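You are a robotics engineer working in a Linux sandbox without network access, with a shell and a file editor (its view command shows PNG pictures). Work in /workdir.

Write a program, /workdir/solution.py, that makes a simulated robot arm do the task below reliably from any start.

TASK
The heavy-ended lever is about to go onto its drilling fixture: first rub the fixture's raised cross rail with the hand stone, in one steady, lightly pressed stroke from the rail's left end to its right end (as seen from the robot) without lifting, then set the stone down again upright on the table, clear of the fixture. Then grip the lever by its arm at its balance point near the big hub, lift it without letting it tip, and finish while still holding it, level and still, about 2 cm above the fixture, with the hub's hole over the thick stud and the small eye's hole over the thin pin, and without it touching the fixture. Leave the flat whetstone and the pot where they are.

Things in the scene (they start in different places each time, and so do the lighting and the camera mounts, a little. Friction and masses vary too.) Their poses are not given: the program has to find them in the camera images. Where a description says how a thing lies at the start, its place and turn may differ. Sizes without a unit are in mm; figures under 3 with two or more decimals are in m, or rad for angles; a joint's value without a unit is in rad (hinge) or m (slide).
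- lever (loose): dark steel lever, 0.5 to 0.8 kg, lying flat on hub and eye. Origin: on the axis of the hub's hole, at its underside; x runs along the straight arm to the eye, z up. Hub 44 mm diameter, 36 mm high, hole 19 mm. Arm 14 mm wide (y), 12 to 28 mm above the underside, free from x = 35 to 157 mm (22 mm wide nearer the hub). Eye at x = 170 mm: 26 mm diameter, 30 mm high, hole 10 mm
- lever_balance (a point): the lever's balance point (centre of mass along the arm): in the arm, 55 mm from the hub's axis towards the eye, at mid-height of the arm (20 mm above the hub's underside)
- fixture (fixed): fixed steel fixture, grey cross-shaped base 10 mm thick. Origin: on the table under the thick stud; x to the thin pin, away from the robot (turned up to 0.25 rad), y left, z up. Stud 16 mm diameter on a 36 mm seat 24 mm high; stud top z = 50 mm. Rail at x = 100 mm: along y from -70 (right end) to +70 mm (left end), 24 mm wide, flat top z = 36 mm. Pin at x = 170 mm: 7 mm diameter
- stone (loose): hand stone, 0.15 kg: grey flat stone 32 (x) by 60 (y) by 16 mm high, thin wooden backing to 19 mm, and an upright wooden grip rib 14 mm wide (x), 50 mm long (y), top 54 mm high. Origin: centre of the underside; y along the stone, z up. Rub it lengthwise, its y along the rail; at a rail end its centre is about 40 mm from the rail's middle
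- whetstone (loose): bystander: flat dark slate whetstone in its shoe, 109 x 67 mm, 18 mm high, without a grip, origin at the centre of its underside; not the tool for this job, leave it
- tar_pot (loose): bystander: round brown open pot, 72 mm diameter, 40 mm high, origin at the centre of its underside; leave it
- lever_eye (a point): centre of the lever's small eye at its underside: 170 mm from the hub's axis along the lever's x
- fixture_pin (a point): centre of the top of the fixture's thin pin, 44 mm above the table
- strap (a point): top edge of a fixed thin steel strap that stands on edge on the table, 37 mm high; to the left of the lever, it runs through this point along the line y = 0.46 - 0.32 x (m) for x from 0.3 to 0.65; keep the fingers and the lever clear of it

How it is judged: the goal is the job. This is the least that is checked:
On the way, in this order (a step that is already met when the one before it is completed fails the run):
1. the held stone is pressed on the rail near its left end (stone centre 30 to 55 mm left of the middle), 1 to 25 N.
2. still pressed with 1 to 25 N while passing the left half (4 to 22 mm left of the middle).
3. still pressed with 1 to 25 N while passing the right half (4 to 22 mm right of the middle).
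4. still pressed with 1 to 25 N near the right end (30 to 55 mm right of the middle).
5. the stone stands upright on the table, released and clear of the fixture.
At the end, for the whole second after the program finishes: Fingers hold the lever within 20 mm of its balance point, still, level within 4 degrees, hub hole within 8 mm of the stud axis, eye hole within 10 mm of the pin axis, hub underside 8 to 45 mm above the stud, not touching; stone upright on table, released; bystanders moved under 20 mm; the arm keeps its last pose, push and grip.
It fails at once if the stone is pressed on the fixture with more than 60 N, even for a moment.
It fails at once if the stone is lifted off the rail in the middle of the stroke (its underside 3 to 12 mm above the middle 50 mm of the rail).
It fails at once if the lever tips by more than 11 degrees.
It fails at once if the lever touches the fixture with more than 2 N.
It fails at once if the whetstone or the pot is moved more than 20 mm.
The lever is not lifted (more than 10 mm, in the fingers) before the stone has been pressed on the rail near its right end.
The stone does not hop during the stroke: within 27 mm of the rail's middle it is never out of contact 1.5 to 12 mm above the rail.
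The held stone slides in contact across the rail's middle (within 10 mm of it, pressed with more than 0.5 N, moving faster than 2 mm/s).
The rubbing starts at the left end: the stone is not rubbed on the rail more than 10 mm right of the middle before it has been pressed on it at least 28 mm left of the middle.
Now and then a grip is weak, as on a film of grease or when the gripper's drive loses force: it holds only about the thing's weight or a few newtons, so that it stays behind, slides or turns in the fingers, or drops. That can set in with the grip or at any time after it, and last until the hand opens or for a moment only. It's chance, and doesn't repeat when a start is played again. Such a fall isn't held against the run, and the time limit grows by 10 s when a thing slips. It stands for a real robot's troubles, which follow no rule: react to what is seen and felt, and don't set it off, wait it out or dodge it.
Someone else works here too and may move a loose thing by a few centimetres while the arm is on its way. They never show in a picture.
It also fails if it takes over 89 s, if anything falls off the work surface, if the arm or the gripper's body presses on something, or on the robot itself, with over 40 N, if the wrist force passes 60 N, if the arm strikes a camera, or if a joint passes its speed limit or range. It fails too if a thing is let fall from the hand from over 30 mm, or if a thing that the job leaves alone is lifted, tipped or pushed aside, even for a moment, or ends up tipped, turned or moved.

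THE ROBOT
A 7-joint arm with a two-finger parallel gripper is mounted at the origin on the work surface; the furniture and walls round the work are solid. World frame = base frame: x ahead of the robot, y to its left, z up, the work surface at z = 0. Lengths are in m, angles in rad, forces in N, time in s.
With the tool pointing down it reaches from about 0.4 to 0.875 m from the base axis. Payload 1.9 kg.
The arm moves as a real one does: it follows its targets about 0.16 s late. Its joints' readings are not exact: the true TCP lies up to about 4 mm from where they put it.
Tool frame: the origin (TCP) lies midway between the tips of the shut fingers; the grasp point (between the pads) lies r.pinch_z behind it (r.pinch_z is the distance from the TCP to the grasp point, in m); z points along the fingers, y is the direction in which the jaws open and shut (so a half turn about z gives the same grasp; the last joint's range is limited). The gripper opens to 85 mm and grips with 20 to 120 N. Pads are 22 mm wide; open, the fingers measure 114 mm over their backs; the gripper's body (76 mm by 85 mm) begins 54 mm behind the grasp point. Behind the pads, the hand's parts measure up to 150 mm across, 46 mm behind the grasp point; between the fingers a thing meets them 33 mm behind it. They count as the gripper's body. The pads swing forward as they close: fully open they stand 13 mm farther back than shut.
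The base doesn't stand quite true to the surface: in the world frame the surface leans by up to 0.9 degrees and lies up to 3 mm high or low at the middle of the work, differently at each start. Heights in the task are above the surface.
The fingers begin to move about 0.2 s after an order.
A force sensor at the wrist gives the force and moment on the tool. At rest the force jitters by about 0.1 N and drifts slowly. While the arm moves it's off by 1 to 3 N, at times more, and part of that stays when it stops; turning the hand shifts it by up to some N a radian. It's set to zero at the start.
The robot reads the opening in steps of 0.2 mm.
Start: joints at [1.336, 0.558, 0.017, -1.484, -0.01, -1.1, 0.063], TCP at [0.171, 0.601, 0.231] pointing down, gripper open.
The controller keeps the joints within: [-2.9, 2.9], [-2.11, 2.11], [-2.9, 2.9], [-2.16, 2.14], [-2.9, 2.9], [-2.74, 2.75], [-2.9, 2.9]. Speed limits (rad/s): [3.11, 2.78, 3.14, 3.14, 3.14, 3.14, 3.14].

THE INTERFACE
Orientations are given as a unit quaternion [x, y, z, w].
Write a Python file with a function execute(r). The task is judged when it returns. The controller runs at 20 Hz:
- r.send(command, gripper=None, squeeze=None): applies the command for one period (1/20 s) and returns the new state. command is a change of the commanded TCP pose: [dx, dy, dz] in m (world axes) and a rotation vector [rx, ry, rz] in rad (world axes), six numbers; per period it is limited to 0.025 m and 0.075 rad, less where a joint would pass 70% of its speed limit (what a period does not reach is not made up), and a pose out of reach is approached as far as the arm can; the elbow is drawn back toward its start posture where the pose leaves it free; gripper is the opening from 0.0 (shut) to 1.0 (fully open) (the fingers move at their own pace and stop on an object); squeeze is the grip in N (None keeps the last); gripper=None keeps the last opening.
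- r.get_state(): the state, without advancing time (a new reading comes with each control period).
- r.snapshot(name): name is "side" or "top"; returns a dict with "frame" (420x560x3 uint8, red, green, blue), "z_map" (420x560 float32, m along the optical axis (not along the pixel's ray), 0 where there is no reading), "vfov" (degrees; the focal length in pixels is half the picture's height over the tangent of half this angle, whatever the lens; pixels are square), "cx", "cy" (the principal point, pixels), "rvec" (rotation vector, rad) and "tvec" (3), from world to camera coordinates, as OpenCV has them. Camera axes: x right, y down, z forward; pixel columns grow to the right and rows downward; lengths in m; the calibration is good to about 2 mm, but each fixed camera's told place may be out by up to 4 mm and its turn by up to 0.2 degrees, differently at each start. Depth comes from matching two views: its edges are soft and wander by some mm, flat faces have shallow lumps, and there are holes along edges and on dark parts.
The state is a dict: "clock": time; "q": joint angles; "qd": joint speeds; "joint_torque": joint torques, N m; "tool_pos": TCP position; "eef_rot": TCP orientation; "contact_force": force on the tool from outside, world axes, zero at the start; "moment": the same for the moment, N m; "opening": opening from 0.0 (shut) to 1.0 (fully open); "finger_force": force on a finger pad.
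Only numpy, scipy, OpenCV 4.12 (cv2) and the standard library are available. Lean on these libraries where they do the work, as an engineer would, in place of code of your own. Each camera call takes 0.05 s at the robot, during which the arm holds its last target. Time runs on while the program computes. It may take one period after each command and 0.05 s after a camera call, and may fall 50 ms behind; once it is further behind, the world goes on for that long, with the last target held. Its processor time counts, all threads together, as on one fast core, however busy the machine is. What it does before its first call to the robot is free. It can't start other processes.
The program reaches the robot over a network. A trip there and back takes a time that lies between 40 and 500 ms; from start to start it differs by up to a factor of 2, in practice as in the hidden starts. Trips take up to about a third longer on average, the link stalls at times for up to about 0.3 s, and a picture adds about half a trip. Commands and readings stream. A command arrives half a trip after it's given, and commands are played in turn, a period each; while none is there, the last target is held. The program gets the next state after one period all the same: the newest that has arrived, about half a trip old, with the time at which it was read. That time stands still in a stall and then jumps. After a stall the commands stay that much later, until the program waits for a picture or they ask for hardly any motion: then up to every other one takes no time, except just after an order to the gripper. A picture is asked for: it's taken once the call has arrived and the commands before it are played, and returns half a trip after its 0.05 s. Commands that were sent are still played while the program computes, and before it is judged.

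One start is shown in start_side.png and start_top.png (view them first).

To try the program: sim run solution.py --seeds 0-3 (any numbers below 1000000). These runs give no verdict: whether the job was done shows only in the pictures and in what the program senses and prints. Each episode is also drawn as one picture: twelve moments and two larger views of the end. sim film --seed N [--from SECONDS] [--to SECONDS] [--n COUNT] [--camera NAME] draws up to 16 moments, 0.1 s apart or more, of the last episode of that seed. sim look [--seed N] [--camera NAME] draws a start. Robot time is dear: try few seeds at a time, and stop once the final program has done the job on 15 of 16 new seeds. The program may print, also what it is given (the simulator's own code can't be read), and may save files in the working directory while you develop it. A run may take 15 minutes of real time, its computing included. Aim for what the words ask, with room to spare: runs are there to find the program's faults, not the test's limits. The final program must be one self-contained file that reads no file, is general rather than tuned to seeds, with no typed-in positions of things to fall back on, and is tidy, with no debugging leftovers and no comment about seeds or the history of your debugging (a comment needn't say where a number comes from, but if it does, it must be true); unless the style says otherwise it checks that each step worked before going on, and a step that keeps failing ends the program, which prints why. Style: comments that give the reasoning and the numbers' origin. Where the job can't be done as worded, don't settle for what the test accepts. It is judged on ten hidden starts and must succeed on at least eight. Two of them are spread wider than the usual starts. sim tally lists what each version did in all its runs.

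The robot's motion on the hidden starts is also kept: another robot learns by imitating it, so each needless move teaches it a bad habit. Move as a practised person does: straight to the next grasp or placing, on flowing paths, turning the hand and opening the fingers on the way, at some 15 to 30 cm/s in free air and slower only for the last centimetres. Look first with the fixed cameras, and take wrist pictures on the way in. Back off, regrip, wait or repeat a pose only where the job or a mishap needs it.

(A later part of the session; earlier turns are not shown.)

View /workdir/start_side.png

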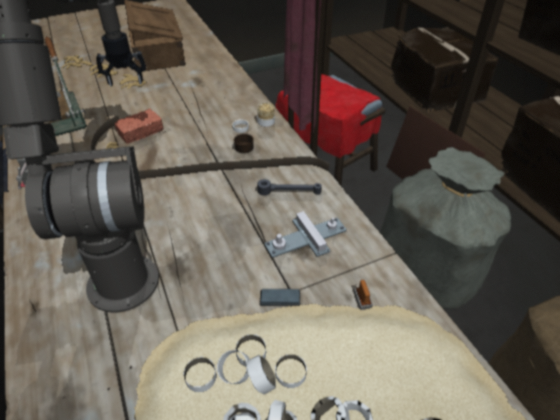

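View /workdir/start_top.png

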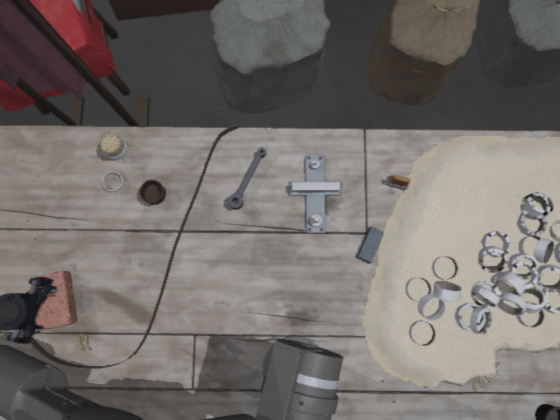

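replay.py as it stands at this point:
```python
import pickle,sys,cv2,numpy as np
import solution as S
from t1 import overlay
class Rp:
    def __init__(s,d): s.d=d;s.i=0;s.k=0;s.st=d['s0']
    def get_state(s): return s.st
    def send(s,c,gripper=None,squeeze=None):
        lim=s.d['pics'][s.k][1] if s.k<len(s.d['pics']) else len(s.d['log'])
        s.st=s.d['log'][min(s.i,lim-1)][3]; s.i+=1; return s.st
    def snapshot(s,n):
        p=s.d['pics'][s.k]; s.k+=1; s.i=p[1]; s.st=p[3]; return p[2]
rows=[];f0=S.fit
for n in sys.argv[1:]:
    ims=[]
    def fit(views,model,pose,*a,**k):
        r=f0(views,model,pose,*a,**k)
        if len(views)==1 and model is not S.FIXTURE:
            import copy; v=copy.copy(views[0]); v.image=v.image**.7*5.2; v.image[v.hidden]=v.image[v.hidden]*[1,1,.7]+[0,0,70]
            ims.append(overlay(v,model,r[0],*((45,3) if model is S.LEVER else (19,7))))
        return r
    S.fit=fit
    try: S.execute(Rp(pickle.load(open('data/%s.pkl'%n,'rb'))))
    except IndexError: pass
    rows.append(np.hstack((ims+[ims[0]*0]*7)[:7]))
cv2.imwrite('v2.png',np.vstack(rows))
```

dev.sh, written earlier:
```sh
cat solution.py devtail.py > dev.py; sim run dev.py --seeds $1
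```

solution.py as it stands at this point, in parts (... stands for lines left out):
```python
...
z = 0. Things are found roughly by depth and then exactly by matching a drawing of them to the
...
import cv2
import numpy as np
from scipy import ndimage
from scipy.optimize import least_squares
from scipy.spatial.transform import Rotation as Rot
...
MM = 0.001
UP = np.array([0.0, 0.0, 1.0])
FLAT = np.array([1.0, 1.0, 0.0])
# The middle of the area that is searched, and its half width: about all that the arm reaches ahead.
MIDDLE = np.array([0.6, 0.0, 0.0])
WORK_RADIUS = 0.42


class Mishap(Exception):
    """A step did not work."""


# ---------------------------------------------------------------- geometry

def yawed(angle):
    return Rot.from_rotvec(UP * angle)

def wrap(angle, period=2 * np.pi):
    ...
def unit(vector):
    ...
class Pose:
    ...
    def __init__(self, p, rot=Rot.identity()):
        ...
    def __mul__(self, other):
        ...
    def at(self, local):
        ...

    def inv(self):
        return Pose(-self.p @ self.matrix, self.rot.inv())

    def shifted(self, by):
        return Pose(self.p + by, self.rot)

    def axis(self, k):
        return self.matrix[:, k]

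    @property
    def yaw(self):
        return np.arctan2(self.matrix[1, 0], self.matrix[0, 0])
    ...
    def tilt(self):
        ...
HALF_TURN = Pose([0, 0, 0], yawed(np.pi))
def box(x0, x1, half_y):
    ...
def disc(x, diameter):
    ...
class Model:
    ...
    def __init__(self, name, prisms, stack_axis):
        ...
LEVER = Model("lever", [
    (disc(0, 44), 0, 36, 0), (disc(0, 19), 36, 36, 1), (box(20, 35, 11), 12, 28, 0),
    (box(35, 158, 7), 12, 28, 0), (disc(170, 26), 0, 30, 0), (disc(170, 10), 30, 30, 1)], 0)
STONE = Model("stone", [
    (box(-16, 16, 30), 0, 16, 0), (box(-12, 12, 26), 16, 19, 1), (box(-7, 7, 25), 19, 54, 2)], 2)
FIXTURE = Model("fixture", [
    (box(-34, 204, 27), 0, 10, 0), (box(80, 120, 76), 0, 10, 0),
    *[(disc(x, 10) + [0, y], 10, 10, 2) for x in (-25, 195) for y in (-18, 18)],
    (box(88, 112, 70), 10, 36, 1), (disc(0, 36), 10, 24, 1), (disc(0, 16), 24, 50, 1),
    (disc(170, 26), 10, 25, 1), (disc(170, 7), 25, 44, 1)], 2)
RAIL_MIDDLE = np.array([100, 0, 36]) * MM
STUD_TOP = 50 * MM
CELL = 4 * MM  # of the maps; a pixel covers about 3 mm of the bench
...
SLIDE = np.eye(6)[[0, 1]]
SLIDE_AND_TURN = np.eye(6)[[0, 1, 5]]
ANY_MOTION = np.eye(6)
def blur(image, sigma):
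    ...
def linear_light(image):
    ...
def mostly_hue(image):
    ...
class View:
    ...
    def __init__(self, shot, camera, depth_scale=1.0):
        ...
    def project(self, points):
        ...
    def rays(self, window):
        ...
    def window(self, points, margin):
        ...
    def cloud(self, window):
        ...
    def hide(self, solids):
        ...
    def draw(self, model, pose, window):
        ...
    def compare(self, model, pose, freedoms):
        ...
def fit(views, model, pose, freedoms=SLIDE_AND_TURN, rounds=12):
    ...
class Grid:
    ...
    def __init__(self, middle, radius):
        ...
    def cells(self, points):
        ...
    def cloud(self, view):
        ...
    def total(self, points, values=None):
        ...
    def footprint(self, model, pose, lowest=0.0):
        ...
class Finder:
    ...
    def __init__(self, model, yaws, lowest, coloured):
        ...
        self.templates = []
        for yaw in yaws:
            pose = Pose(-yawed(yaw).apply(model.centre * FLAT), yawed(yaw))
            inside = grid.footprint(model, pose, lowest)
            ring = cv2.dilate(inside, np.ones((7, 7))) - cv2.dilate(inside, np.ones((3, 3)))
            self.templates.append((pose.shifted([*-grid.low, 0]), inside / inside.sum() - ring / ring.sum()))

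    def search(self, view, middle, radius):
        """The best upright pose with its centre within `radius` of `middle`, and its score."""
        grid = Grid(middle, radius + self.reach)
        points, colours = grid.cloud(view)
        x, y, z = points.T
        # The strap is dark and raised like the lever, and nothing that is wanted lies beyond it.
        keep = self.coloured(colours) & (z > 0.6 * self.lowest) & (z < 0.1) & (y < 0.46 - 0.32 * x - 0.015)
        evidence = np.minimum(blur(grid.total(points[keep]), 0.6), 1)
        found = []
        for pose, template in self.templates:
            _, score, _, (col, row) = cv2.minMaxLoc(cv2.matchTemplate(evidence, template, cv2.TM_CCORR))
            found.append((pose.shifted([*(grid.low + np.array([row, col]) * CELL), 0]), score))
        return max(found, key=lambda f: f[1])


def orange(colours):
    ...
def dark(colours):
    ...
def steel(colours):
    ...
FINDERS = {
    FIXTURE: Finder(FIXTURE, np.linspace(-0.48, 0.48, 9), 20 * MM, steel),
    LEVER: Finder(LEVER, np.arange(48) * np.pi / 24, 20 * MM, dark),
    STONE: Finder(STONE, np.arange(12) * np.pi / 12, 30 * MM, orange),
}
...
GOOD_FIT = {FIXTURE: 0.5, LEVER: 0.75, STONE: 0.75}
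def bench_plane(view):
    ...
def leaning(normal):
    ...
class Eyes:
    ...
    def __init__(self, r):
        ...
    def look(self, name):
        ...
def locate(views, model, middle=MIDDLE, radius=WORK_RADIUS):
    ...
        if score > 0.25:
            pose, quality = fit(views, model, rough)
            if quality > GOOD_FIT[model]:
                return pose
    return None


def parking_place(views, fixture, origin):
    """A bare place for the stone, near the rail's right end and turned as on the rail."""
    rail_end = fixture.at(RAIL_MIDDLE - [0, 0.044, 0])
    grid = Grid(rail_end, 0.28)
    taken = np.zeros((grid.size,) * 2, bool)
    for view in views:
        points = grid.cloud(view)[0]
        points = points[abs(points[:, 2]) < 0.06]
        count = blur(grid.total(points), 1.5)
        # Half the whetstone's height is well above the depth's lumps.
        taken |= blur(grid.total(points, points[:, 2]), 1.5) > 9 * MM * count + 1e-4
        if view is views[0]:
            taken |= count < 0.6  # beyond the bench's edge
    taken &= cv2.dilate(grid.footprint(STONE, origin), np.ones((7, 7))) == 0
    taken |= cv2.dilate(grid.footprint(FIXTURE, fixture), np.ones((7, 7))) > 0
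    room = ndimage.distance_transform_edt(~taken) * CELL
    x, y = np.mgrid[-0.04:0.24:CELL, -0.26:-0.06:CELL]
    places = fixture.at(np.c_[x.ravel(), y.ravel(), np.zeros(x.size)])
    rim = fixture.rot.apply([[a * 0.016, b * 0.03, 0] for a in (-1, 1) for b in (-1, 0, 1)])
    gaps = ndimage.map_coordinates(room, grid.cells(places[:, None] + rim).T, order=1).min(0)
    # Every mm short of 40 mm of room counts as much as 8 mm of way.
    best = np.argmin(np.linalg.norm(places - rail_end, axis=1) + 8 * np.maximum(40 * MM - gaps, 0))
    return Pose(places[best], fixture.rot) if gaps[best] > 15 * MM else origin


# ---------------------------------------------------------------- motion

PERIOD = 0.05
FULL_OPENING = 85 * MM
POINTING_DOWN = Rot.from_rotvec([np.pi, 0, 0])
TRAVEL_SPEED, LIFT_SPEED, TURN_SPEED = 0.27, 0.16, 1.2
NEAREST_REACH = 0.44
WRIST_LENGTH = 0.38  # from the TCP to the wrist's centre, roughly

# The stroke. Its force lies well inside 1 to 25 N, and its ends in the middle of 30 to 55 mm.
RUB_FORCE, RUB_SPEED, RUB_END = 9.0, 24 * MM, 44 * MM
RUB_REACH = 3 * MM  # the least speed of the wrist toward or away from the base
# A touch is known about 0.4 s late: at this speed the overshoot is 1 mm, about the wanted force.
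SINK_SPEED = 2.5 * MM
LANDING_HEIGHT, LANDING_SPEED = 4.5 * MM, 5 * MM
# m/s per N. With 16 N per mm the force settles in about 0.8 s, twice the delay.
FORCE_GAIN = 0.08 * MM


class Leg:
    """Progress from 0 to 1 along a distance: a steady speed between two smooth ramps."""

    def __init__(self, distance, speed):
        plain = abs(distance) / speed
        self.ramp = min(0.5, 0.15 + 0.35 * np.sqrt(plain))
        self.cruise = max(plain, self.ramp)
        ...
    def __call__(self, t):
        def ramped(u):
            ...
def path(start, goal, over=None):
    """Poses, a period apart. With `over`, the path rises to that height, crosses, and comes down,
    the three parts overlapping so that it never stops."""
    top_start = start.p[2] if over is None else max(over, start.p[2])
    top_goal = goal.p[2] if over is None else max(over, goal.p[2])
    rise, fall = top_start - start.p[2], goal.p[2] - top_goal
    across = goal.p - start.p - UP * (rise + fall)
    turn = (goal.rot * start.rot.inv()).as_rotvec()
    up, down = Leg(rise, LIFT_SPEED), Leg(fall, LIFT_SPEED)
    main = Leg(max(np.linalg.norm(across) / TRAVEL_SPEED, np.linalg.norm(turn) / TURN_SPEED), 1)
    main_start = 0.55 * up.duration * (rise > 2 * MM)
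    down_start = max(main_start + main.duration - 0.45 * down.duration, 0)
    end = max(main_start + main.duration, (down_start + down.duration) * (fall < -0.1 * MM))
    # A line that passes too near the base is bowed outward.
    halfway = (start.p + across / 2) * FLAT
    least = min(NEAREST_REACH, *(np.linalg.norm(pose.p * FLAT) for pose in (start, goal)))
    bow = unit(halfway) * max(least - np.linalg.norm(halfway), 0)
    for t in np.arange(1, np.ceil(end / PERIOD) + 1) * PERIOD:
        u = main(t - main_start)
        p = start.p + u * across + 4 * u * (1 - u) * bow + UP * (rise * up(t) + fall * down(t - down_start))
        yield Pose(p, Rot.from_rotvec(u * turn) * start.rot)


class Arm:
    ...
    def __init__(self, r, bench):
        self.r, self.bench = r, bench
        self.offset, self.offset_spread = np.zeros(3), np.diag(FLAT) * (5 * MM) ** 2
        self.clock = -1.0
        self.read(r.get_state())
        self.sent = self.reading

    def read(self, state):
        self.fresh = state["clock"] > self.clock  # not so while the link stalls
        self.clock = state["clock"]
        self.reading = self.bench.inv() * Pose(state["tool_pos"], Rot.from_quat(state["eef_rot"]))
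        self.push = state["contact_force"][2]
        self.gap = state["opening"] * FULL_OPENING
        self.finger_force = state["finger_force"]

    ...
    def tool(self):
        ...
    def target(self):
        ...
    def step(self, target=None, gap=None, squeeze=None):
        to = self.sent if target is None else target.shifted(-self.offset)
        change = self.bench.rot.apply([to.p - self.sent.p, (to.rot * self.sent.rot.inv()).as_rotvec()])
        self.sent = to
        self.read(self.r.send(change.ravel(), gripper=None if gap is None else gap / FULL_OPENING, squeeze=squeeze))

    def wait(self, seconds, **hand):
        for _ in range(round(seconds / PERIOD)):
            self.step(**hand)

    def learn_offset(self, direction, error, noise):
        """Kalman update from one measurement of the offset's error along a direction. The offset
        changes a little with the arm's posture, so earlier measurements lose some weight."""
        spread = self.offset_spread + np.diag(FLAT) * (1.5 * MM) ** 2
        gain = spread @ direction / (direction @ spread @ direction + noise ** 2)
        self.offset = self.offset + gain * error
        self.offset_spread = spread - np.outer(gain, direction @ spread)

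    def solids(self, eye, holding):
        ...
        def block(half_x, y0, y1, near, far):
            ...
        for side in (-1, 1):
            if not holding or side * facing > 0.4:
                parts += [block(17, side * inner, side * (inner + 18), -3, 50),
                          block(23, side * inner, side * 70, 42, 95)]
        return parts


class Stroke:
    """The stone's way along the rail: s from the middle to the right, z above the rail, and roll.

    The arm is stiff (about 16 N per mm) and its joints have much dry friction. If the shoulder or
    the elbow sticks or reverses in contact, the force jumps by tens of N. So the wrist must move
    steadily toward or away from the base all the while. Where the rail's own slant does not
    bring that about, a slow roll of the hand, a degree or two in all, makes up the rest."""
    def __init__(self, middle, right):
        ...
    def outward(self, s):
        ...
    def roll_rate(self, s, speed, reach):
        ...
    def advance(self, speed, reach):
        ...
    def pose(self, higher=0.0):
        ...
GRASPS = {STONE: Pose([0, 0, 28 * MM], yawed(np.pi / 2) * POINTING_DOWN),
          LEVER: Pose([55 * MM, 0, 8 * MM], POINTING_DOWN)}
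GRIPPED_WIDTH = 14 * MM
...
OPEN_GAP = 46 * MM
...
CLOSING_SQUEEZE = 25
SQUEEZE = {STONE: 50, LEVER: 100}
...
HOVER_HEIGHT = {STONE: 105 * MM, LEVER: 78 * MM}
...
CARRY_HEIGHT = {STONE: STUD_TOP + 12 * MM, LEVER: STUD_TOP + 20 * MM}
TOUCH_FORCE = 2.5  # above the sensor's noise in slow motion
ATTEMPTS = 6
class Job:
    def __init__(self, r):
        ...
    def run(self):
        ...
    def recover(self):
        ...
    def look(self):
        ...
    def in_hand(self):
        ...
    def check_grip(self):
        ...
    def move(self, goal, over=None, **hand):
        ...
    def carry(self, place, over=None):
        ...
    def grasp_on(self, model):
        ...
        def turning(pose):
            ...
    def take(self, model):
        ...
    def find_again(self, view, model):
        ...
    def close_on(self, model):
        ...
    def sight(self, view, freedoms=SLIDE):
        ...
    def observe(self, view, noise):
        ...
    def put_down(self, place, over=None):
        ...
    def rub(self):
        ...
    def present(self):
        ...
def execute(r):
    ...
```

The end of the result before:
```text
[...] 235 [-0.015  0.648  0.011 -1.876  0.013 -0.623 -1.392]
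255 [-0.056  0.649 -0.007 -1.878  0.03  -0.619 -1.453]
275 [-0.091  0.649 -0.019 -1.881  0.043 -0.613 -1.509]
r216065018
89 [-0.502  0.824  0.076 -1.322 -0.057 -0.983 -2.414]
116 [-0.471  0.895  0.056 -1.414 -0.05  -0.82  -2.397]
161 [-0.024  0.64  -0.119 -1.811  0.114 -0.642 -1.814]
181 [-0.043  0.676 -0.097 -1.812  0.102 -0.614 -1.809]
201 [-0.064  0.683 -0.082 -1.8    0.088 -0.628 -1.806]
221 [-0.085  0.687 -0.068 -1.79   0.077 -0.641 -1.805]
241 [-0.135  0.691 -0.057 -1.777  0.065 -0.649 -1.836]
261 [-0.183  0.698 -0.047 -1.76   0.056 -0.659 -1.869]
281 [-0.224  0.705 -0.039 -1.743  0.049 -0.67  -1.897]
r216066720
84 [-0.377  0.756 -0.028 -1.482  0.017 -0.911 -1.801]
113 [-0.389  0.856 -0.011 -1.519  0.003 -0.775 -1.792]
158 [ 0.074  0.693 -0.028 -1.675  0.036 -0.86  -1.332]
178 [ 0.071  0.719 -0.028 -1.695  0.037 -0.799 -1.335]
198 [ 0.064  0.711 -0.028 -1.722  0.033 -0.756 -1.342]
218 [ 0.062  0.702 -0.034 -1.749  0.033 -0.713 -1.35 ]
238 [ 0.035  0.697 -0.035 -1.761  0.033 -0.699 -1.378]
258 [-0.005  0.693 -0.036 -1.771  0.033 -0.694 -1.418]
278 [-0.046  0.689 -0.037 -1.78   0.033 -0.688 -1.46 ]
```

```bash
cd /workdir; cat > ik.py <<'E'
import pickle,numpy as np,glob
from scipy.spatial.transform import Rotation as R
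from scipy.optimize import least_squares
np.set_printoptions(linewidth=200,suppress=True,precision=4)
AX=np.array([[0,0,1],[0,1,0],[0,0,1],[0,-1,0],[0,0,1],[0,-1,0],[0,0,1]],float)
LK=np.array([[0,.09,.3014],[0,0,.5098],[0,-.0698,0],[0,0,.3957],[0,-.054,0],[0,0,.3224],[0,0,0]])
def jac(q):
    M=np.eye(3);p=np.zeros(3);a=[];o=[]
    for m,ax,l in zip(R.from_rotvec(AX*q[:,None]).as_matrix(),AX,LK):
        M=M@m;a.append(M@ax);o.append(p);p=p+M@l
    return np.vstack([np.cross(a,p-np.array(o)).T,np.array(a).T])
rows=[]
for f in glob.glob('data/r*.pkl'):
    d=pickle.load(open(f,'rb'));L=d['log'];q0=d['s0']['q'];pc=[p[1] for p in d['pics']]
    for i in range(0,len(L)-10,10):
        if any(i-6<=c<=i+10 for c in pc): continue
        Q=np.array([l[3]['q'] for l in L[i:i+11]]); q=Q.mean(0); J=jac(q); n=np.linalg.svd(J)[2][-1]; n*=np.sign(n[2])
        dq=Q[-1]-Q[0]; dt=L[i+10][3]['clock']-L[i][3]['clock']
        if abs(dt-.5)<.04: rows.append((n,dq,q0-q,np.linalg.norm(J@dq),q))
n,dq,e,sp,q=map(np.array,zip(*rows))
y=(n*dq).sum(1)
for name,m in (('slow',sp<.02),('all',sp<9)):
    X=(n*e)[m]; 
    for nm,XX in (('uniform',X.sum(1,keepdims=True)),('per joint',X),('J3',X[:,2:3])):
        c=np.linalg.lstsq(XX,y[m],rcond=None)[0]; print(name,nm,c/10,np.std(y[m]),np.std(XX@c-y[m]))
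print(n[::40])
E
python3 ik.py
```

```text
slow uniform [-0.0019] 0.020475534147221256 0.017968925438576526
slow per joint [-0.0017 -0.0054  0.0463  0.0429  0.0056  0.0004 -0.0003] 0.020475534147221256 0.0025332412285273115
slow J3 [0.0301] 0.020475534147221256 0.012721395390965605
all uniform [-0.0008] 0.028530290904967757 0.028165072999914123
all per joint [-0.0003  0.0541  0.0212  0.0143  0.0362  0.0749 -0.0002] 0.028530290904967757 0.006814154944678891
all J3 [0.0279] 0.028530290904967757 0.018747580692505685
[[-0.4599 -0.1415  0.6876 -0.1744 -0.3896  0.0339  0.3351]
 [-0.4089 -0.1627  0.5905 -0.1636 -0.4835  0.0769  0.4373]
 [-0.4521 -0.15    0.6199 -0.1657 -0.4377  0.0542  0.4085]
 [-0.4648 -0.1731  0.6281 -0.1594 -0.4167  0.0621  0.3957]
 [-0.4517 -0.1854  0.6128 -0.155  -0.4335  0.0768  0.4101]
 [-0.4188 -0.0887  0.6035 -0.1754 -0.4809  0.0215  0.436 ]
 [-0.3586 -0.1216  0.5336 -0.1688 -0.5539  0.0669  0.4818]]
```

```bash
cd /workdir; cat >> ik.py <<'E'
D=[pickle.load(open(f,'rb')) for f in sorted(glob.glob('data/r*.pkl'))][:7]
def sim(d,k):
    q=d['s0']['q'].copy();q0=q.copy();out=[]
    for l in d['log']:
        J=jac(q);Ji=np.linalg.pinv(J);dq=Ji@l[0]+(np.eye(7)-Ji@J)@(k*(q0-q))
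        J=jac(q+dq/2);Ji=np.linalg.pinv(J);q=q+Ji@l[0]+(np.eye(7)-Ji@J)@(k*(q0-q));out.append(q)
    return np.array(out)
def res(k):
    r=[]
    for d in D[:4]:
        o=sim(d,k);Q=np.array([l[3]['q'] for l in d['log']])
        a=d['pics'][3][1]
        r.append((o[:-7,2]-Q[7:,2])[::3])
    return np.concatenate(r)
for name,f,x0 in (('34',lambda x:np.array([0,0,x[0],x[1],0,0,0]),[.045,.045]),('all',lambda x:x,[0,0,.045,.045,0,0,0])):
    s=least_squares(lambda x:res(f(x)),x0,diff_step=None,x_scale=.01,max_nfev=6); print(name,s.x,np.std(s.fun))
E
export OMP_NUM_THREADS=1 OPENBLAS_NUM_THREADS=1; python3 ik.py | tail -2
```

```text
34 [0.0543 0.0392] 0.01632962421832687
all [-0.0005  0.0407  0.0281  0.0295  0.0254  0.0402 -0.0002] 0.008989438461585848
```

```bash
cd /workdir; sed -i '/^for name,f,x0/,$d' ik.py; cat >> ik.py <<'E'
M=np.array([0,1,1,1,1,1,0.])
for k in (.025,.03,.035,.04): print(k,np.std(res(k*M)))
m=sp<.02; X=(n*e*M).sum(1)[m]; c=X@y[m]/(X@X); print(c/10,np.std(c*X-y[m]))
d=D[-1];o=sim(d,.03*M);Q=np.array([l[3]['q'] for l in d['log']]);a=d['pics'][3][1]
for i in range(a+10,a+130,20): print(o[i]-Q[i+7])
E
export OMP_NUM_THREADS=1 OPENBLAS_NUM_THREADS=1; python3 ik.py | tail -11
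```

```text
0.025 0.011455628411030266
0.03 0.014450409245556602
0.035 0.02234409341329384
0.04 0.02996203460034884
0.02592236474562965 0.004083868032235922
[-0.0058 -0.0002  0.0083 -0.0036 -0.0103  0.0033  0.0094]
[-0.0027  0.0006  0.004  -0.0028 -0.0068  0.0031  0.0058]
[-0.0015  0.001   0.0022 -0.0024 -0.0053  0.0032  0.0045]
[-0.011   0.0015  0.0007 -0.0026 -0.0039  0.0016  0.0017]
[-0.0029  0.0015  0.0004 -0.0026 -0.0033  0.0021  0.0015]
[-0.0031  0.0013 -0.0003 -0.0023 -0.0027  0.0022  0.0005]
```

```bash
cd /workdir; python3 - <<'E'
s=open('solution.py').read()
a=s.index("WRIST_LENGTH = ");b=s.index("class Leg:")
s=s[:a]+'''
# The arm's joint axes and links, and the share of the way back to the start posture that the
# controller goes each period. All were fitted to the arm's own readings.
JOINT_AXES = np.array([[0, 0, 1], [0, 1, 0], [0, 0, 1], [0, -1, 0], [0, 0, 1], [0, -1, 0], [0, 0, 1]], float)
LINKS = np.array([[0, 90, 301], [0, 0, 510], [0, -70, 0], [0, 0, 396], [0, -54, 0], [0, 0, 322], [0, 0, 0]]) * MM
POSTURE_PULL = 0.026 * np.array([0, 1, 1, 1, 1, 1, 0])
SHOULDER_AND_ELBOW = [1, 3]


'''+s[b:]
s=s.replace('''        self.sent = self.reading
''','''        self.sent, self.start_posture = self.reading, self.joints
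''')
s=s.replace('''        self.push = state["contact_force"][2]
''','''        self.joints = np.array(state["q"])
        self.push = state["contact_force"][2]
''')
s=s.replace('''    def learn_offset(''','''    def joint_steps(self, joints):
        """What a period does to the joints: a matrix for the tool's step, and the posture's drift."""
        frame, point, axes, pivots = self.bench.matrix.T, np.zeros(3), [], []
        for turn, axis, link in zip(Rot.from_rotvec(JOINT_AXES * joints[:, None]).as_matrix(), JOINT_AXES, LINKS):
            frame = frame @ turn
            axes.append(frame @ axis)
            pivots.append(point)
            point = point + frame @ link
        jacobian = np.hstack([np.cross(axes, point - pivots), axes]).T
        inverse, pull = np.linalg.pinv(jacobian), POSTURE_PULL * (self.start_posture - joints)
        return inverse, pull - inverse @ jacobian @ pull

    def joints_after(self, poses):
        joints, last = self.joints, self.target
        for pose in poses:
            inverse, drift = self.joint_steps(joints)
            joints, last = joints + inverse @ last.step_to(pose).ravel() + drift, pose
        return joints

    def learn_offset(''')
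s=s.replace('''        change = self.bench.rot.apply([to.p - self.sent.p, (to.rot * self.sent.rot.inv()).as_rotvec()])
''','''        change = self.bench.rot.apply(self.sent.step_to(to))
''')
s=s.replace('''    def axis(self, k):''','''    def step_to(self, other):
        """The shift and the rotation vector that lead to the other pose."""
        return np.array([other.p - self.p, (other.rot * self.rot.inv()).as_rotvec()])

    def axis(self, k):''')
s=s.replace("    turn = (goal.rot * start.rot.inv()).as_rotvec()\n","    turn = start.step_to(goal)[1]\n")

# vision additions
s=s.replace('''    def search(self, view, middle, radius):
        """The best upright pose with its centre within `radius` of `middle`, and its score."""
        grid = Grid(middle, radius + self.reach)
        points, colours = grid.cloud(view)
        x, y, z = points.T
        # The strap is dark and raised like the lever, and nothing that is wanted lies beyond it.
        keep = self.coloured(colours) & (z > 0.6 * self.lowest) & (z < 0.1) & (y < 0.46 - 0.32 * x - 0.015)
        evidence = np.minimum(blur(grid.total(points[keep]), 0.6), 1)
''','''    def candidates(self, view, grid):
        points, colours = grid.cloud(view)
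        x, y, z = points.T
        # The strap is dark and raised like the lever, and nothing that is wanted lies beyond it.
        return points[self.coloured(colours) & (z > 0.6 * self.lowest) & (z < 0.1) & (y < 0.46 - 0.32 * x - 0.015)]

    def search(self, view, middle, radius):
        """The best upright pose with its centre within `radius` of `middle`, and its score."""
        grid = Grid(middle, radius + self.reach)
        evidence = np.minimum(blur(grid.total(self.candidates(view, grid)), 0.6), 1)
''')
s=s.replace('''def parking_place(''','''def locate_fallen(views, model):
    """The pose of a thing that may have come to lie anyhow, from the top and side views, or None."""
    finder = FINDERS[model]
    rough, _ = finder.search(views[0], MIDDLE, WORK_RADIUS)
    # The crest is the line along the top of the lever's arm or the stone's rib.
    along, crest = (0, 28 * MM) if model is LEVER else (1, 54 * MM)
    points = rough.inv().at(finder.candidates(views[0], Grid(rough.at(model.centre), finder.reach)))
    points = points[(abs(points[:, 1 - along]) < 12 * MM) & (abs(points - model.centre)[:, along] < finder.reach)]
    if len(points) < 20:
        return None
    slope, height = np.polyfit(points[:, along], points[:, 2], 1)
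    pitch = Rot.from_rotvec(np.cross(np.eye(3)[along], UP) * np.arctan(slope))
    guesses = [rough]
    for roll in (0, -0.8, 0.8, -1.7, 1.7):
        turn = pitch * Rot.from_rotvec(np.eye(3)[along] * roll)
        guesses.append(rough * Pose(UP * (height - 5 * MM) - turn.apply(UP * (crest - 8 * MM)), turn))
    pose, quality = max((fit(views, model, guess, ANY_MOTION) for guess in guesses), key=lambda f: f[1])
    if quality < GOOD_FIT[model]:
        return None
    # A thing that is nearly flat on the bench is flat on it.
    flat = pose.tilt < 0.2 and abs(pose.at(model.centre)[2] - model.centre[2]) < 5 * MM
    return fit(views, model, Pose(pose.p * FLAT, yawed(pose.yaw)))[0] if flat else pose


def fixture_height(fixture, points, margin):
    """The height of the fixture's highest part within about `margin` of any of the points."""
    local = np.float32(fixture.inv().at(points)[:, :2] / MM)
    return max([z1 for outline, _, z1, _ in FIXTURE.prisms for q in local
                if cv2.pointPolygonTest(np.float32(outline / MM), q.tolist(), True) > -margin / MM], default=0.0)


def parking_place(''')

a=s.index("class Stroke:")
s=s[:a]+'''# ---------------------------------------------------------------- the stroke

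# The force lies well inside 1 to 25 N. The ends lie in the outer part of 30 to 55 mm, because the
# arm trails by a few mm while it presses.
RUB_FORCE, RUB_SPEED, RUB_END = 9.0, 24 * MM, 46 * MM
# m/s per N. With the arm's 16 N per mm the force settles in about 0.8 s, twice the delay.
FORCE_GAIN = 0.08 * MM
# A touch is known about 0.4 s late: at this speed the overshoot is 1 mm, about the wanted force.
SINK_SPEED = 2.5 * MM
TOUCH_FORCE = 2.5  # above the sensor's noise in slow motion
# The stone glides in from here, and should touch about 13 mm further on.
LANDING_START, LANDING_HEIGHT, LANDING_SPEED = -59 * MM, 4.5 * MM, 5 * MM
LANDING_TIME = 3.1  # the quick descent, the slow sinking, and the delay
# The least speeds (rad/s) of shoulder and elbow. While landing they must be brisk enough to take
# up the joints' friction before the touch.
LANDING_RATES, RUB_RATES = np.array([0.007, 0.012]), np.array([0.003, 0.006])


class Stroke:
    """The stone's way along the rail: s from the middle to the right, z above the rail, and roll.

    The arm is stiff and its joints have much dry friction. If the shoulder or the elbow sticks or
    reverses in contact, the force jumps by tens of N. So both must turn steadily, reaching out or
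    drawing in, from before the touch to the end. Where the rail's own slant does not bring that
    about, a slow roll of the hand about the rail, a degree or two in all, makes up the rest."""

    def __init__(self, arm, middle, right):
        self.arm, self.middle, self.right = arm, middle, right
        self.s, self.z, self.roll, self.sign = LANDING_START, LANDING_HEIGHT, 0.0, 1

    def plan(self, joints):
        """Choose the way, out or in, that needs less roll, and start so as to be level halfway."""
        def rehearse(sign):
            q, rolls = joints, []
            for speed, sink, least, time in ((LANDING_SPEED, SINK_SPEED, LANDING_RATES, LANDING_TIME),
                                             (RUB_SPEED, 0, RUB_RATES, 2 * RUB_END / RUB_SPEED)):
                rolls.append(0)
                for _ in range(round(time / PERIOD / 4)):
                    roll, step = self.roll_step(q, sign, speed, sink, least)
                    q, rolls[-1] = q + 4 * step, rolls[-1] + 4 * roll
            return abs(rolls[0] / 4 + rolls[1]), sign, -rolls[0] - rolls[1] / 2

        _, self.sign, self.roll = min(rehearse(1), rehearse(-1))

    def roll_step(self, joints, sign, speed, sink, least):
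        """A period's roll that keeps shoulder and elbow turning, and all the joints' steps."""
        inverse, drift = self.arm.joint_steps(joints)
        plain = inverse[:, :3] @ (self.right * speed - UP * sink) * PERIOD + drift
        per_roll = inverse[:, 3:] @ -self.right
        short = least * PERIOD - sign * plain[SHOULDER_AND_ELBOW]
        roll = sign * max(0, *(short / per_roll[SHOULDER_AND_ELBOW]))
        return roll, plain + roll * per_roll

    def advance(self, speed, sink, least):
        self.s += speed * PERIOD
        self.roll += self.roll_step(self.arm.joints, self.sign, speed, sink, least)[0]

    def pose(self, higher=0.0):
        return Pose(self.middle.p + self.right * self.s + UP * (self.z + higher),
                    Rot.from_rotvec(-self.right * self.roll) * self.middle.rot)


# ---------------------------------------------------------------- the job

# The tool's pose on each thing, jaws across the 14 mm rib or arm. The tips stay 9 mm above the
# stone's backing, and 8 mm above the bench at the lever's balance point.
GRASPS = {STONE: Pose([0, 0, 28 * MM], yawed(np.pi / 2) * POINTING_DOWN),
          LEVER: Pose([55 * MM, 0, 8 * MM], POINTING_DOWN)}
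GRIPPED_WIDTH = 14 * MM
# 16 mm of room on each side of the rib or arm, and still narrow enough to keep off the strap.
OPEN_GAP = 46 * MM
# Closing drives the pads forward and so presses the thing on the bench, with about 0.4 of the
# squeeze. So the fingers close gently and squeeze fully only with the lift.
CLOSING_SQUEEZE = 25
SQUEEZE = {STONE: 50, LEVER: 100}
# From these heights the open fingers clear everything and do not hide the thing from the side camera.
HOVER_HEIGHT = {STONE: 105 * MM, LEVER: 78 * MM}
# The stone's underside clears the stud by 12 mm. The lever travels at its last height, 2 cm above it.
CARRY_HEIGHT = {STONE: STUD_TOP + 12 * MM, LEVER: STUD_TOP + 20 * MM}
# A thing can hang this much lower before it leaves the pads.
MOST_SLIP = 24 * MM
# A fresh attempt is not begun when too little of the 89 s is left for it.
ATTEMPTS, LAST_RETRY = 5, 74


def facing(pose, yaw):
    """The stone is the same after a half turn: its pose that is nearer to this yaw."""
    return pose if abs(wrap(pose.yaw - yaw)) <= np.pi / 2 else pose * HALF_TURN


def on_bench(pose):
    return abs(pose.p[2]) < MM and pose.tilt < 0.01


class Job:
    def __init__(self, r):
        self.eyes = Eyes(r)
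        self.fixture = self.eyes.fixture
        self.arm = Arm(r, self.eyes.bench)
        self.poses = {model: locate(self.eyes.first, model) for model in (STONE, LEVER)}
        for model, pose in self.poses.items():
            if pose is None:
                raise Mishap(f"the {model.name} is not to be seen")
        self.homes = dict(self.poses)  # where each thing last stood on the bench
        self.views = self.eyes.first  # the latest top and side pictures
        self.at_work = STONE
        self.held = self.grip_reading = self.grip_pose = None
        self.rubbed = self.parked = False

    def run(self):
        """Do what is left of the job."""
        if not self.parked:
            self.take(STONE)
            if not self.rubbed:
                self.rub()
            self.put_down(self.resting_place(), over=RAIL_MIDDLE[2] + 12 * MM)
        self.take(LEVER)
        self.present()

    # -- looking and moving

    def look(self, name="side"):
        """A picture without the hand. Asking for it also lets the queued commands finish."""
        view = self.eyes.look(name)
        self.arm.read(self.eyes.r.get_state())
        view.hide(self.arm.solids(view.camera.p, self.held is not None))
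        self.check_grip()
        return view

    def in_hand(self):
        """The held thing's pose in the tool frame. The jaws centre and align it; along them and
        in depth it lies as it was seen to lie when they closed."""
        grasp = GRASPS[self.held]
        seen = self.grip_reading.shifted(self.arm.offset).inv().at(self.grip_pose.at(grasp.p))
        return grasp.inv().shifted(seen * [1, 0, 1])

    def sight(self, view, freedoms=SLIDE):
        """Where the held thing is seen, how far that is from where it should be, and by how much
        it may have sunk in the fingers: to one camera, lower looks the same as nearer."""
        expected = self.arm.tool * self.in_hand()
        seen, quality = fit([view], self.held, expected, freedoms)
        error = (seen.at(GRASPS[self.held].p) - expected.at(GRASPS[self.held].p)) * FLAT
        ray = expected.p - view.camera.p
        sunk = error @ ray * ray[2] / np.sum((ray * FLAT) ** 2)
        print("sight", self.held.name, np.round(expected.rot.inv().apply(error) / MM, 1), "sunk", round(sunk / MM, 1), "tilt", round(np.degrees(seen.tilt), 1), "q", round(quality, 2), "off", np.round(self.arm.offset / MM, 1), "fix", np.round(self.fixture.inv().at(seen.p) / MM, 1))  # DEV
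        if quality < GOOD_FIT[self.held]:
            raise Mishap(f"the {self.held.name} is not seen to sit in the fingers as it was gripped")
        return seen, error, sunk

    def check_grip(self):
        if self.held and self.arm.gap < GRIPPED_WIDTH / 2:
            name, self.held = self.held.name, None
            raise Mishap(f"the {name} has left the fingers")

    def step(self, target, **hand):
        self.arm.step(target, **hand)
        self.check_grip()

    def move(self, goal, over=None, **hand):
        for pose in path(self.arm.target, goal, over):
            self.step(pose, **hand)

    def way_to(self, place, over=None):
        """The tool's goal and height on the way that bring the held thing to `place`, its
        underside passing at `over`: by default above the fixture, and 35 mm above where it lay."""
        goal = place * self.in_hand().inv()
        if over is None:
            over = max(CARRY_HEIGHT[self.held], self.grip_pose.p[2] + 35 * MM)
        return goal, over + goal.p[2] - place.p[2]

    def carry(self, place, over=None):
        self.move(*self.way_to(place, over), squeeze=SQUEEZE[self.held])

    # -- picking up and putting down

    def grasp_on(self, model):
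        """The tool's pose for the thing. The stone is taken the way round that needs the least
        turning, from here to the rail and on to the lever."""
        def turning(pose):
            yaw = (pose * GRASPS[STONE]).yaw
            on_rail = yaw + wrap(self.fixture.yaw + np.pi / 2 - yaw, np.pi)
            return np.abs(np.diff([self.arm.target.yaw, yaw, on_rail, self.poses[LEVER].yaw])).sum()

        if model is STONE:
            self.poses[STONE] = min(self.poses[STONE], self.poses[STONE] * HALF_TURN, key=turning)
        grasp = self.poses[model] * GRASPS[model]
        # If a mishap has left the thing on or by the fixture, the tips must stay above that.
        tips = grasp.at([[x * MM, y * MM, 0] for x in (-11, 0, 11) for y in (-30, -20, -10, 10, 20, 30)])
        higher = max(fixture_height(self.fixture, tips, 4 * MM) + 4 * MM - tips[:, 2].min(), 0)
        if higher > 13 * MM:
            raise Mishap(f"the fixture leaves no room to grip the {model.name}")
        return grasp.shifted(UP * higher)

    def take(self, model):
        self.at_work = model
        grasp = self.grasp_on(model)
        hover = HOVER_HEIGHT[model] + self.poses[model].at(GRASPS[model].p * FLAT)[2]
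        self.move(grasp.shifted(UP * (hover - grasp.p[2])), hover, gap=OPEN_GAP)
        # Someone may have moved the thing meanwhile, so it is looked at again from just above it.
        view = self.look()
        if model is LEVER:
            self.check_parked(view)
        if on_bench(self.poses[model]) and not self.find_again(view, model, 0.08):
            raise Mishap(f"the {model.name} is not where it was")
        self.move(self.grasp_on(model), hover)
        self.close_on(model)

    def find_again(self, view, model, radius):
        """Whether the thing stands upright within `radius` of where it was; notes its pose."""
        last = self.poses[model]
        pose = locate([view], model, last.at(model.centre), radius)
        if pose is None:
            return False
        if model is STONE:
            pose = facing(pose, last.yaw)
        print("refind", model.name, np.round((pose.at(model.centre) - last.at(model.centre)) / MM, 1), round(wrap(pose.yaw - last.yaw), 3))  # DEV
        # Unless it has moved, the pose that both cameras gave is the better one.
        if np.linalg.norm(pose.at(model.corners) - last.at(model.corners), axis=1).max() > 6 * MM:
            self.poses[model] = pose
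        self.homes[model] = self.poses[model]
        return True

    def close_on(self, model):
        arm, start = self.arm, self.arm.target
        # The fingers meet the thing about 0.45 s after the order. By then the hand has begun to
        # rise, so that the stiff arm does not lean on it.
        for k in range(40):
            arm.step(start.shifted(UP * 0.2 * MM * min(k, 9)), gap=0.0, squeeze=CLOSING_SQUEEZE)
            gripped = arm.finger_force > CLOSING_SQUEEZE / 3 and arm.gap < GRIPPED_WIDTH + 2 * MM
            if gripped or arm.gap < GRIPPED_WIDTH / 2:
                break
        if not gripped or arm.gap < GRIPPED_WIDTH / 2:
            raise Mishap(f"the fingers do not hold the {model.name}: {arm.gap / MM:.0f} mm, {arm.finger_force:.0f} N")
        self.held, self.grip_reading, self.grip_pose = model, arm.reading, self.poses[model]
        if model is LEVER and on_bench(self.grip_pose):
            # It is now centred in the jaws and cannot have sunk. So where it is seen to lie across
            # them tells how the joints' readings are out.
            self.sight(self.look()); arm.wait(0.4, squeeze=100); self.sight(self.look()); self.move(arm.target.shifted(UP * 0.03)); arm.wait(.4)  # DEV
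            _, error, _ = self.sight(self.look())
            arm.learn_offset(arm.tool.axis(1), error, 2 * MM)

    def resting_place(self):
        if self.held is LEVER:
            return self.homes[LEVER]
        place = parking_place(self.views, self.fixture, self.homes[STONE])
        return facing(place, (self.arm.target * self.in_hand()).yaw)

    def put_down(self, place, over=None, slipped=0.0):
        """Lower the held thing until it is felt to stand, and let go. It may hang `slipped` lower."""
        arm, model = self.arm, self.held
        self.carry(place.shifted(UP * (1.5 * MM + slipped)), over)
        start, zero, depth = arm.target, arm.push, 0.0
        while arm.push - zero < TOUCH_FORCE:
            if depth > slipped + 15 * MM:
                raise Mishap(f"the {model.name} does not meet the bench")
            depth += SINK_SPEED * (2 if depth < slipped else 1) * PERIOD * arm.fresh
            self.step(start.shifted(-UP * depth))
        print("down", round(depth / MM, 1), np.round(self.fixture.inv().at(place.p) / MM))  # DEV
        self.poses[model] = self.homes[model] = place
        self.parked = self.rubbed
        self.let_go(OPEN_GAP)

    def let_go(self, gap):
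        """Open the fingers while taking back the push that came with the delay."""
        self.held = None
        self.arm.step(self.arm.target.shifted(UP * 1.5 * MM), gap=gap)
        self.arm.wait(0.25)

    def stands_clear(self):
        pose = self.poses[STONE]
        rim = pose.at([[x * MM, y * MM, 0] for x in (-16, 16) for y in (-30, 0, 30)])
        return on_bench(pose) and fixture_height(self.fixture, rim, 10 * MM) == 0

    def check_parked(self, view):
        if not (self.find_again(view, STONE, 0.05) and self.stands_clear()):
            self.at_work, self.parked = STONE, False
            raise Mishap("the stone is not seen to stand clear of the fixture")

    # -- the stroke

    def rub(self):
        arm = self.arm
        middle = facing(self.fixture * Pose(RAIL_MIDDLE), (arm.target * self.in_hand()).yaw)
        stroke = Stroke(arm, middle, -self.fixture.axis(1))
        hover = CARRY_HEIGHT[STONE] - RAIL_MIDDLE[2] - stroke.z
        stroke.plan(arm.joints_after(path(arm.target, *self.way_to(stroke.pose(hover)))))
        print("plan", stroke.sign, round(stroke.roll, 3))  # DEV
        self.carry(stroke.pose(hover))
        arm.wait(0.15)
        view = self.look()
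        self.views = [self.views[0], view]
        _, error, sunk = self.sight(view)
        if sunk > 10 * MM:
            raise Mishap("the stone has slipped in the fingers")
        arm.learn_offset(arm.tool.axis(1), error, 2.5 * MM)
        # Along the rail the hand hides much of the stone, so the picture counts only half.
        tool = self.in_hand().inv()
        stroke.middle = middle.shifted(-stroke.right * (error @ stroke.right) / 2)
        zero = arm.push
        self.land(stroke, tool, zero, hover, max(sunk - 2 * MM, 0))
        forces = self.slide(stroke, tool, zero)
        print("stroke", np.round([min(forces), max(forces), np.mean(forces)], 1), round(stroke.z / MM, 1), round(stroke.roll, 3))  # DEV
        self.rubbed = np.mean((forces >= 1) & (forces <= 25)) > 0.9
        if forces[-8:].mean() < 0.6 * RUB_FORCE or arm.finger_force < SQUEEZE[STONE] / 2:
            # The fingers yield instead of pressing. A fresh grip is safest here, where the stone rests.
            print("The grip on the stone is weak: gripping it anew.")
            self.let_go(GRIPPED_WIDTH + 16 * MM)
            self.poses[STONE] = stroke.middle.shifted(stroke.right * stroke.s)
            arm.wait(0.2)
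            self.move(self.poses[STONE] * GRASPS[STONE])
            self.close_on(STONE)
        if not self.rubbed:
            raise Mishap("the stroke was not steady")

    def land(self, stroke, tool, zero, hover, doubt):
        """Glide down onto the rail's left end. The stone may hang `doubt` lower than is thought."""
        arm = self.arm
        aside = arm.target.p - (stroke.pose(hover) * tool).p
        leg = Leg(hover - doubt, 0.07)
        for t in np.arange(1, leg.duration / PERIOD + 1) * PERIOD:
            stroke.advance(LANDING_SPEED, SINK_SPEED, LANDING_RATES)
            self.step((stroke.pose(doubt) * tool).shifted((aside + UP * (hover - doubt)) * (1 - leg(t))))
        while arm.push - zero < TOUCH_FORCE:
            if stroke.z < -8 * MM:
                raise Mishap("the stone does not meet the rail")
            # While the link stalls nothing is known, so the stone goes no lower.
            if arm.fresh and doubt > 0:
                doubt = max(doubt - 2 * SINK_SPEED * PERIOD, 0)
            elif arm.fresh:
                stroke.advance(LANDING_SPEED * (stroke.s < -40 * MM), SINK_SPEED, LANDING_RATES)
                stroke.z -= SINK_SPEED * PERIOD
            self.step(stroke.pose(doubt) * tool)
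        print("landed", round(stroke.s / MM, 1), round(stroke.z / MM, 1), round(stroke.roll, 3))  # DEV
        if stroke.z + doubt > 2.5 * MM:
            raise Mishap("the stone meets the rail early: it has slipped in the fingers")

    def slide(self, stroke, tool, zero):
        """The stroke itself. Returns the forces that were felt from 35 mm left of the middle on."""
        arm, speed, forces = self.arm, LANDING_SPEED, []
        while stroke.s < RUB_END:
            # It gathers speed at 4 cm/s2 and loses it at 6 cm/s2.
            speed = min(speed + 0.04 * PERIOD, RUB_SPEED, np.sqrt(2 * 0.06 * (RUB_END - stroke.s)) + 2 * MM)
            stroke.advance(speed, 0, RUB_RATES)
            if arm.fresh:
                stroke.z += (arm.push - zero - RUB_FORCE) * FORCE_GAIN * PERIOD
                if ((arm.tool * tool.inv()).p - stroke.middle.p) @ stroke.right > -35 * MM:
                    forces.append(arm.push - zero)
            self.step(stroke.pose() * tool)
        return np.array(forces)

    # -- the lever

    def present(self):
        """Hold the lever over the stud and the pin, and see that it is there."""
        arm = self.arm
        place = self.fixture.shifted(UP * CARRY_HEIGHT[LEVER])
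        self.carry(place)
        for _ in range(4):
            arm.wait(0.35)  # the arm's lag, and its settling
            # The jaws fix the lever's turn and roll; it can only pitch or slide in them.
            seen, _, sunk = self.sight(self.look(), np.vstack([SLIDE, [0, 0, 0, *place.axis(1)]]))
            if sunk > 5 * MM or seen.tilt > np.radians(2.5):
                raise Mishap("the lever has slipped in the fingers")
            if arm.finger_force < SQUEEZE[LEVER] / 2:
                raise Mishap("the grip on the lever is weak")
            miss = (seen.p - place.p) * FLAT
            if np.linalg.norm(miss) < 3 * MM:
                return
            self.move(arm.target.shifted(-miss))
        raise Mishap("the lever does not come to rest over the stud")

    # -- mishaps

    def recover(self):
        """Get the hand free and find the thing again, so that it can be gripped anew."""
        arm, model = self.arm, self.at_work
        if self.held:
            self.put_down(self.resting_place(), CARRY_HEIGHT[model] + MOST_SLIP, MOST_SLIP)
            return
        arm.wait(0.3, gap=OPEN_GAP)
        self.move(arm.target.shifted(UP * max(HOVER_HEIGHT[model] - arm.target.p[2], 0)))
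        # Mostly it has just stayed behind. If not, the arm swings aside to free the top camera's view.
        if not (on_bench(self.poses[model]) and self.find_again(self.look(), model, 8 * MM)):
            bearing = max(np.arctan2(p[1], p[0]) for p in (arm.target.p, self.poses[model].p)) + 0.5
            self.move(Pose(yawed(bearing).apply([0.55, 0, 0.16]), yawed(arm.target.yaw) * POINTING_DOWN), 0.16)
            arm.wait(0.2)
            self.views = [self.look("top"), self.look("side")]
            pose = locate_fallen(self.views, model)
            if pose is None:
                raise Hopeless(f"the {model.name} is not to be seen")
            print("fallen", np.round(self.fixture.inv().at(pose.p) / MM), round(pose.yaw, 2), round(pose.tilt, 2))  # DEV
            if pose.tilt > 0.6:
                raise Hopeless(f"the {model.name} has fallen over, and cannot be gripped from above")
            self.poses[model] = pose
        if model is STONE:
            self.parked = self.rubbed and self.stands_clear()


def execute(r):
    try:
        job = Job(r)
        for attempt in range(1, ATTEMPTS + 1):
            try:
                if attempt > 1:
                    job.recover()
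                job.run()
                print("Done: the lever is held over the fixture.")
                return
            except Mishap as mishap:
                if attempt == ATTEMPTS or job.arm.clock > LAST_RETRY:
                    raise
                print(f"Trying again: {mishap}.")
    except (Mishap, Hopeless) as reason:
        print(f"Stopped: {reason}.")
'''
s=s.replace('''    """A step did not work."""
''','''    """A step did not work, but may on another attempt."""


class Hopeless(Exception):
    """The job cannot go on."""
''')
s=s.replace("@ spread @ direction + noise ** 2)\n        self.offset = self.offset + gain * error","@ spread @ direction + noise ** 2)\n        self.offset = self.offset + gain * (error @ direction)")
open('solution.py','w').write(s)
E
python3 replay.py r216066962; sh dev.sh 2-2; sh dev.sh 5-7
```

```text
refind stone [ 15.7 -10.5  -0. ] -0.004
plan 1 -0.024
sight stone [ 0.7 10.5  0.1] sunk -9.8 tilt 4.3 q 0.95 off [0. 0. 0.] fix [102.9  69.3  64.3]
landed -44.7 -0.9 -0.015
stroke [ 3.9 23.3 14.5] 0.9 0.02
down 1.9 [   8. -116.    0.]
refind stone [-0.7  4.2  0. ] -0.053
refind lever [ 0.   0.8 -0. ] -0.001
sight lever [-0.2  0.8  0. ] sunk -0.7 tilt 0.0 q 0.92 off [ 0.6 -0.1  0. ] fix [ 18.3 200.1   1.7]
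sight lever [1.  4.1 0. ] sunk -4.4 tilt 0.1 q 0.99 off [ 0.6 -0.1  0. ] fix [ 1.   4.1 70.8]
sight lever [ 0.8  4.1 -0. ] sunk -4.4 tilt 0.1 q 0.98 off [ 0.6 -0.1  0. ] fix [ 0.8  3.6 70.4]
sight lever [-0.7  0.3  0. ] sunk -0.2 tilt 0.4 q 0.99 off [1.3 3.4 0. ] fix [ 0.8  3.5 69.8]
seed 2: ran (28.73 s, 0.34 s of it while the program computed)
  peaks (forces smoothed over 0.04 s; joint_speed as a share of its limit): {'wrist_N': 35.99, 'joint_speed': 0.43}; upsets: ['stone was moved 19 mm at 4.1 s']
  printed:
    refind stone [ 15.7 -10.5   0. ] -0.004
    plan 1 -0.024
    sight stone [ 0.9  9.3 -0. ] sunk -8.9 tilt 1.6 q 0.97 off [0. 0. 0.] fix [103.   68.6  64.2]
    landed -45.0 -0.8 -0.017
    stroke [ 8.8 11.3 10. ] -0.2 0.018
    down 2.0 [   8. -116.    0.]
    refind stone [0.4 5.4 0. ] -0.065
    refind lever [0.  0.8 0. ] -0.002
    sight lever [-0.3  0.5  0. ] sunk -0.5 tilt 0.0 q 0.92 off [ 0.7 -0.1  0. ] fix [ 18.2 199.9   1.7]
    sight lever [-0.4  1.  -0. ] sunk -1.0 tilt 0.0 q 0.92 off [ 0.7 -0.1  0. ] fix [ 18.6 200.4   2. ]
    sight lever [-1.   4.9  0. ] sunk -4.4 tilt 0.2 q 0.98 off [ 0.7 -0.1  0. ] fix [ 18.5 203.8  32.1]
    sight lever [-1.1 -0.4  0. ] sunk 0.6 tilt 0.4 q 0.99 off [2.1 4.1 0. ] fix [-0.5  0.3 70.3]
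    Done: the lever is held over the fixture.
    r216421898 end 27.4
seed 2 drawn, picture: /workdir/pics/film_22_2.png
1 run
seed 5: ran (29.71 s, 0.27 s of it while the program computed)
  peaks (forces smoothed over 0.04 s; joint_speed as a share of its limit): {'wrist_N': 19.01, 'joint_speed': 0.41}
  printed:
    refind stone [-0.1 -0.6  0. ] -0.01
    plan 1 -0.06
    sight stone [-4.2  5.3  0.3] sunk -3.2 tilt 3.5 q 0.92 off [0. 0. 0.] fix [96.6 65.4 62.8]
    landed -45.0 -0.8 -0.023
    stroke [ 7.4 10.   8.8] -0.5 0.015
    down 2.9 [ 192. -112.    0.]
    refind stone [-2.7 -3.1  0. ] -0.026
    refind lever [-1.6 -1.9  0. ] 0.01
    sight lever [ 0.1 -1.9  0. ] sunk 1.6 tilt 0.0 q 0.97 off [-3.4  0.4  0. ] fix [-47.8 207.2   2.5]
    sight lever [ 0.1 -2.2 -0. ] sunk 1.9 tilt 0.0 q 0.97 off [-3.4  0.4  0. ] fix [-47.9 206.7   2.7]
    sight lever [ 0.1 -0.3 -0. ] sunk 0.3 tilt 0.2 q 0.96 off [-3.4  0.4  0. ] fix [-48.9 207.7  32.6]
    sight lever [-0.6  1.7  0. ] sunk -1.5 tilt 0.5 q 0.97 off [-3.5  0.1  0. ] fix [-0.8  2.4 71.2]
    Done: the lever is held over the fixture.
    r216483277 end 28.3
seed 6: ran (29.49 s, 0.26 s of it while the program computed)
  peaks (forces smoothed over 0.04 s; joint_speed as a share of its limit): {'wrist_N': 16.98, 'joint_speed': 0.35}
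  printed:
    refind stone [-2.7 -2.1  0. ] 0.017
    plan -1 0.032
    sight stone [-1.3 -1.3  0. ] sunk -1.8 tilt 1.7 q 0.97 off [0. 0. 0.] fix [102.4  60.6  63.1]
    landed -46.0 -0.3 0.03
    stroke [ 7.3 11.2  9. ] -0.1 -0.014
    down 3.5 [ 192. -112.    0.]
    refind stone [-1.5 -4.   0. ] -0.022
    refind lever [-0.2 -0.5 -0. ] -0.02
    sight lever [-0.9 -2.6 -0. ] sunk 2.3 tilt 0.0 q 0.96 off [ 1.1 -0.1  0. ] fix [7.620e+01 2.389e+02 1.000e-01]
    sight lever [-0.4 -2.4  0. ] sunk 2.1 tilt 0.0 q 0.96 off [ 1.1 -0.1  0. ] fix [ 78.  239.1   1. ]
    sight lever [ 1.8  0.9 -0. ] sunk -0.6 tilt 0.1 q 0.97 off [ 1.1 -0.1  0. ] fix [ 81.9 241.   32.1]
    sight lever [ 0.5  0.3 -0. ] sunk -0.5 tilt 0.3 q 0.97 off [1.2 0.7 0. ] fix [ 1.4 -2.  72.2]
    Done: the lever is held over the fixture.
    r216482727 end 28.1
seed 7: ran (30.81 s, 0.31 s of it while the program computed)
  peaks (forces smoothed over 0.04 s; joint_speed as a share of its limit): {'wrist_N': 16.88, 'joint_speed': 0.43}
  printed:
    refind stone [ 1.6 -1.   0. ] -0.025
    plan -1 0.02
    sight stone [-0.9  7.  -0. ] sunk -5.2 tilt 1.0 q 0.9 off [0. 0. 0.] fix [99.6 67.4 65.4]
    landed -41.7 -2.4 -0.006
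    stroke [ 9.2 16.  11. ] -1.5 -0.007
    down 3.8 [ 192. -112.    0.]
    refind stone [-1.9 -2.9  0. ] -0.031
    refind lever [-0.3  0.8  0. ] -0.03
    sight lever [-1.1 -2.9  0. ] sunk 2.3 tilt 0.1 q 0.96 off [-0.7  0.1  0. ] fix [-78.4 188.7   2.1]
    sight lever [-1.  -2.4  0. ] sunk 1.9 tilt 0.1 q 0.95 off [-0.7  0.1  0. ] fix [-78.  189.2   2.4]
    sight lever [ 1.6 -0.1 -0. ] sunk 0.2 tilt 0.2 q 0.93 off [-0.7  0.1  0. ] fix [-75.2 191.4  32.6]
    sight lever [ 1.6  4.1 -0. ] sunk -4.0 tilt 0.8 q 0.96 off [-0.7  0.   0. ] fix [ 1.3  4.6 72.3]
    sight lever [2.6 4.  0. ] sunk -4.2 tilt 0.5 q 0.96 off [-0.7  0.   0. ] fix [ 1.7 -0.2 70.7]
    Done: the lever is held over the fixture.
    r216485985 end 29.4
seed 5 drawn, picture: /workdir/pics/film_25_5.png
seed 6 drawn, picture: /workdir/pics/film_25_6.png
seed 7 drawn, picture: /workdir/pics/film_25_7.png
3 run
```

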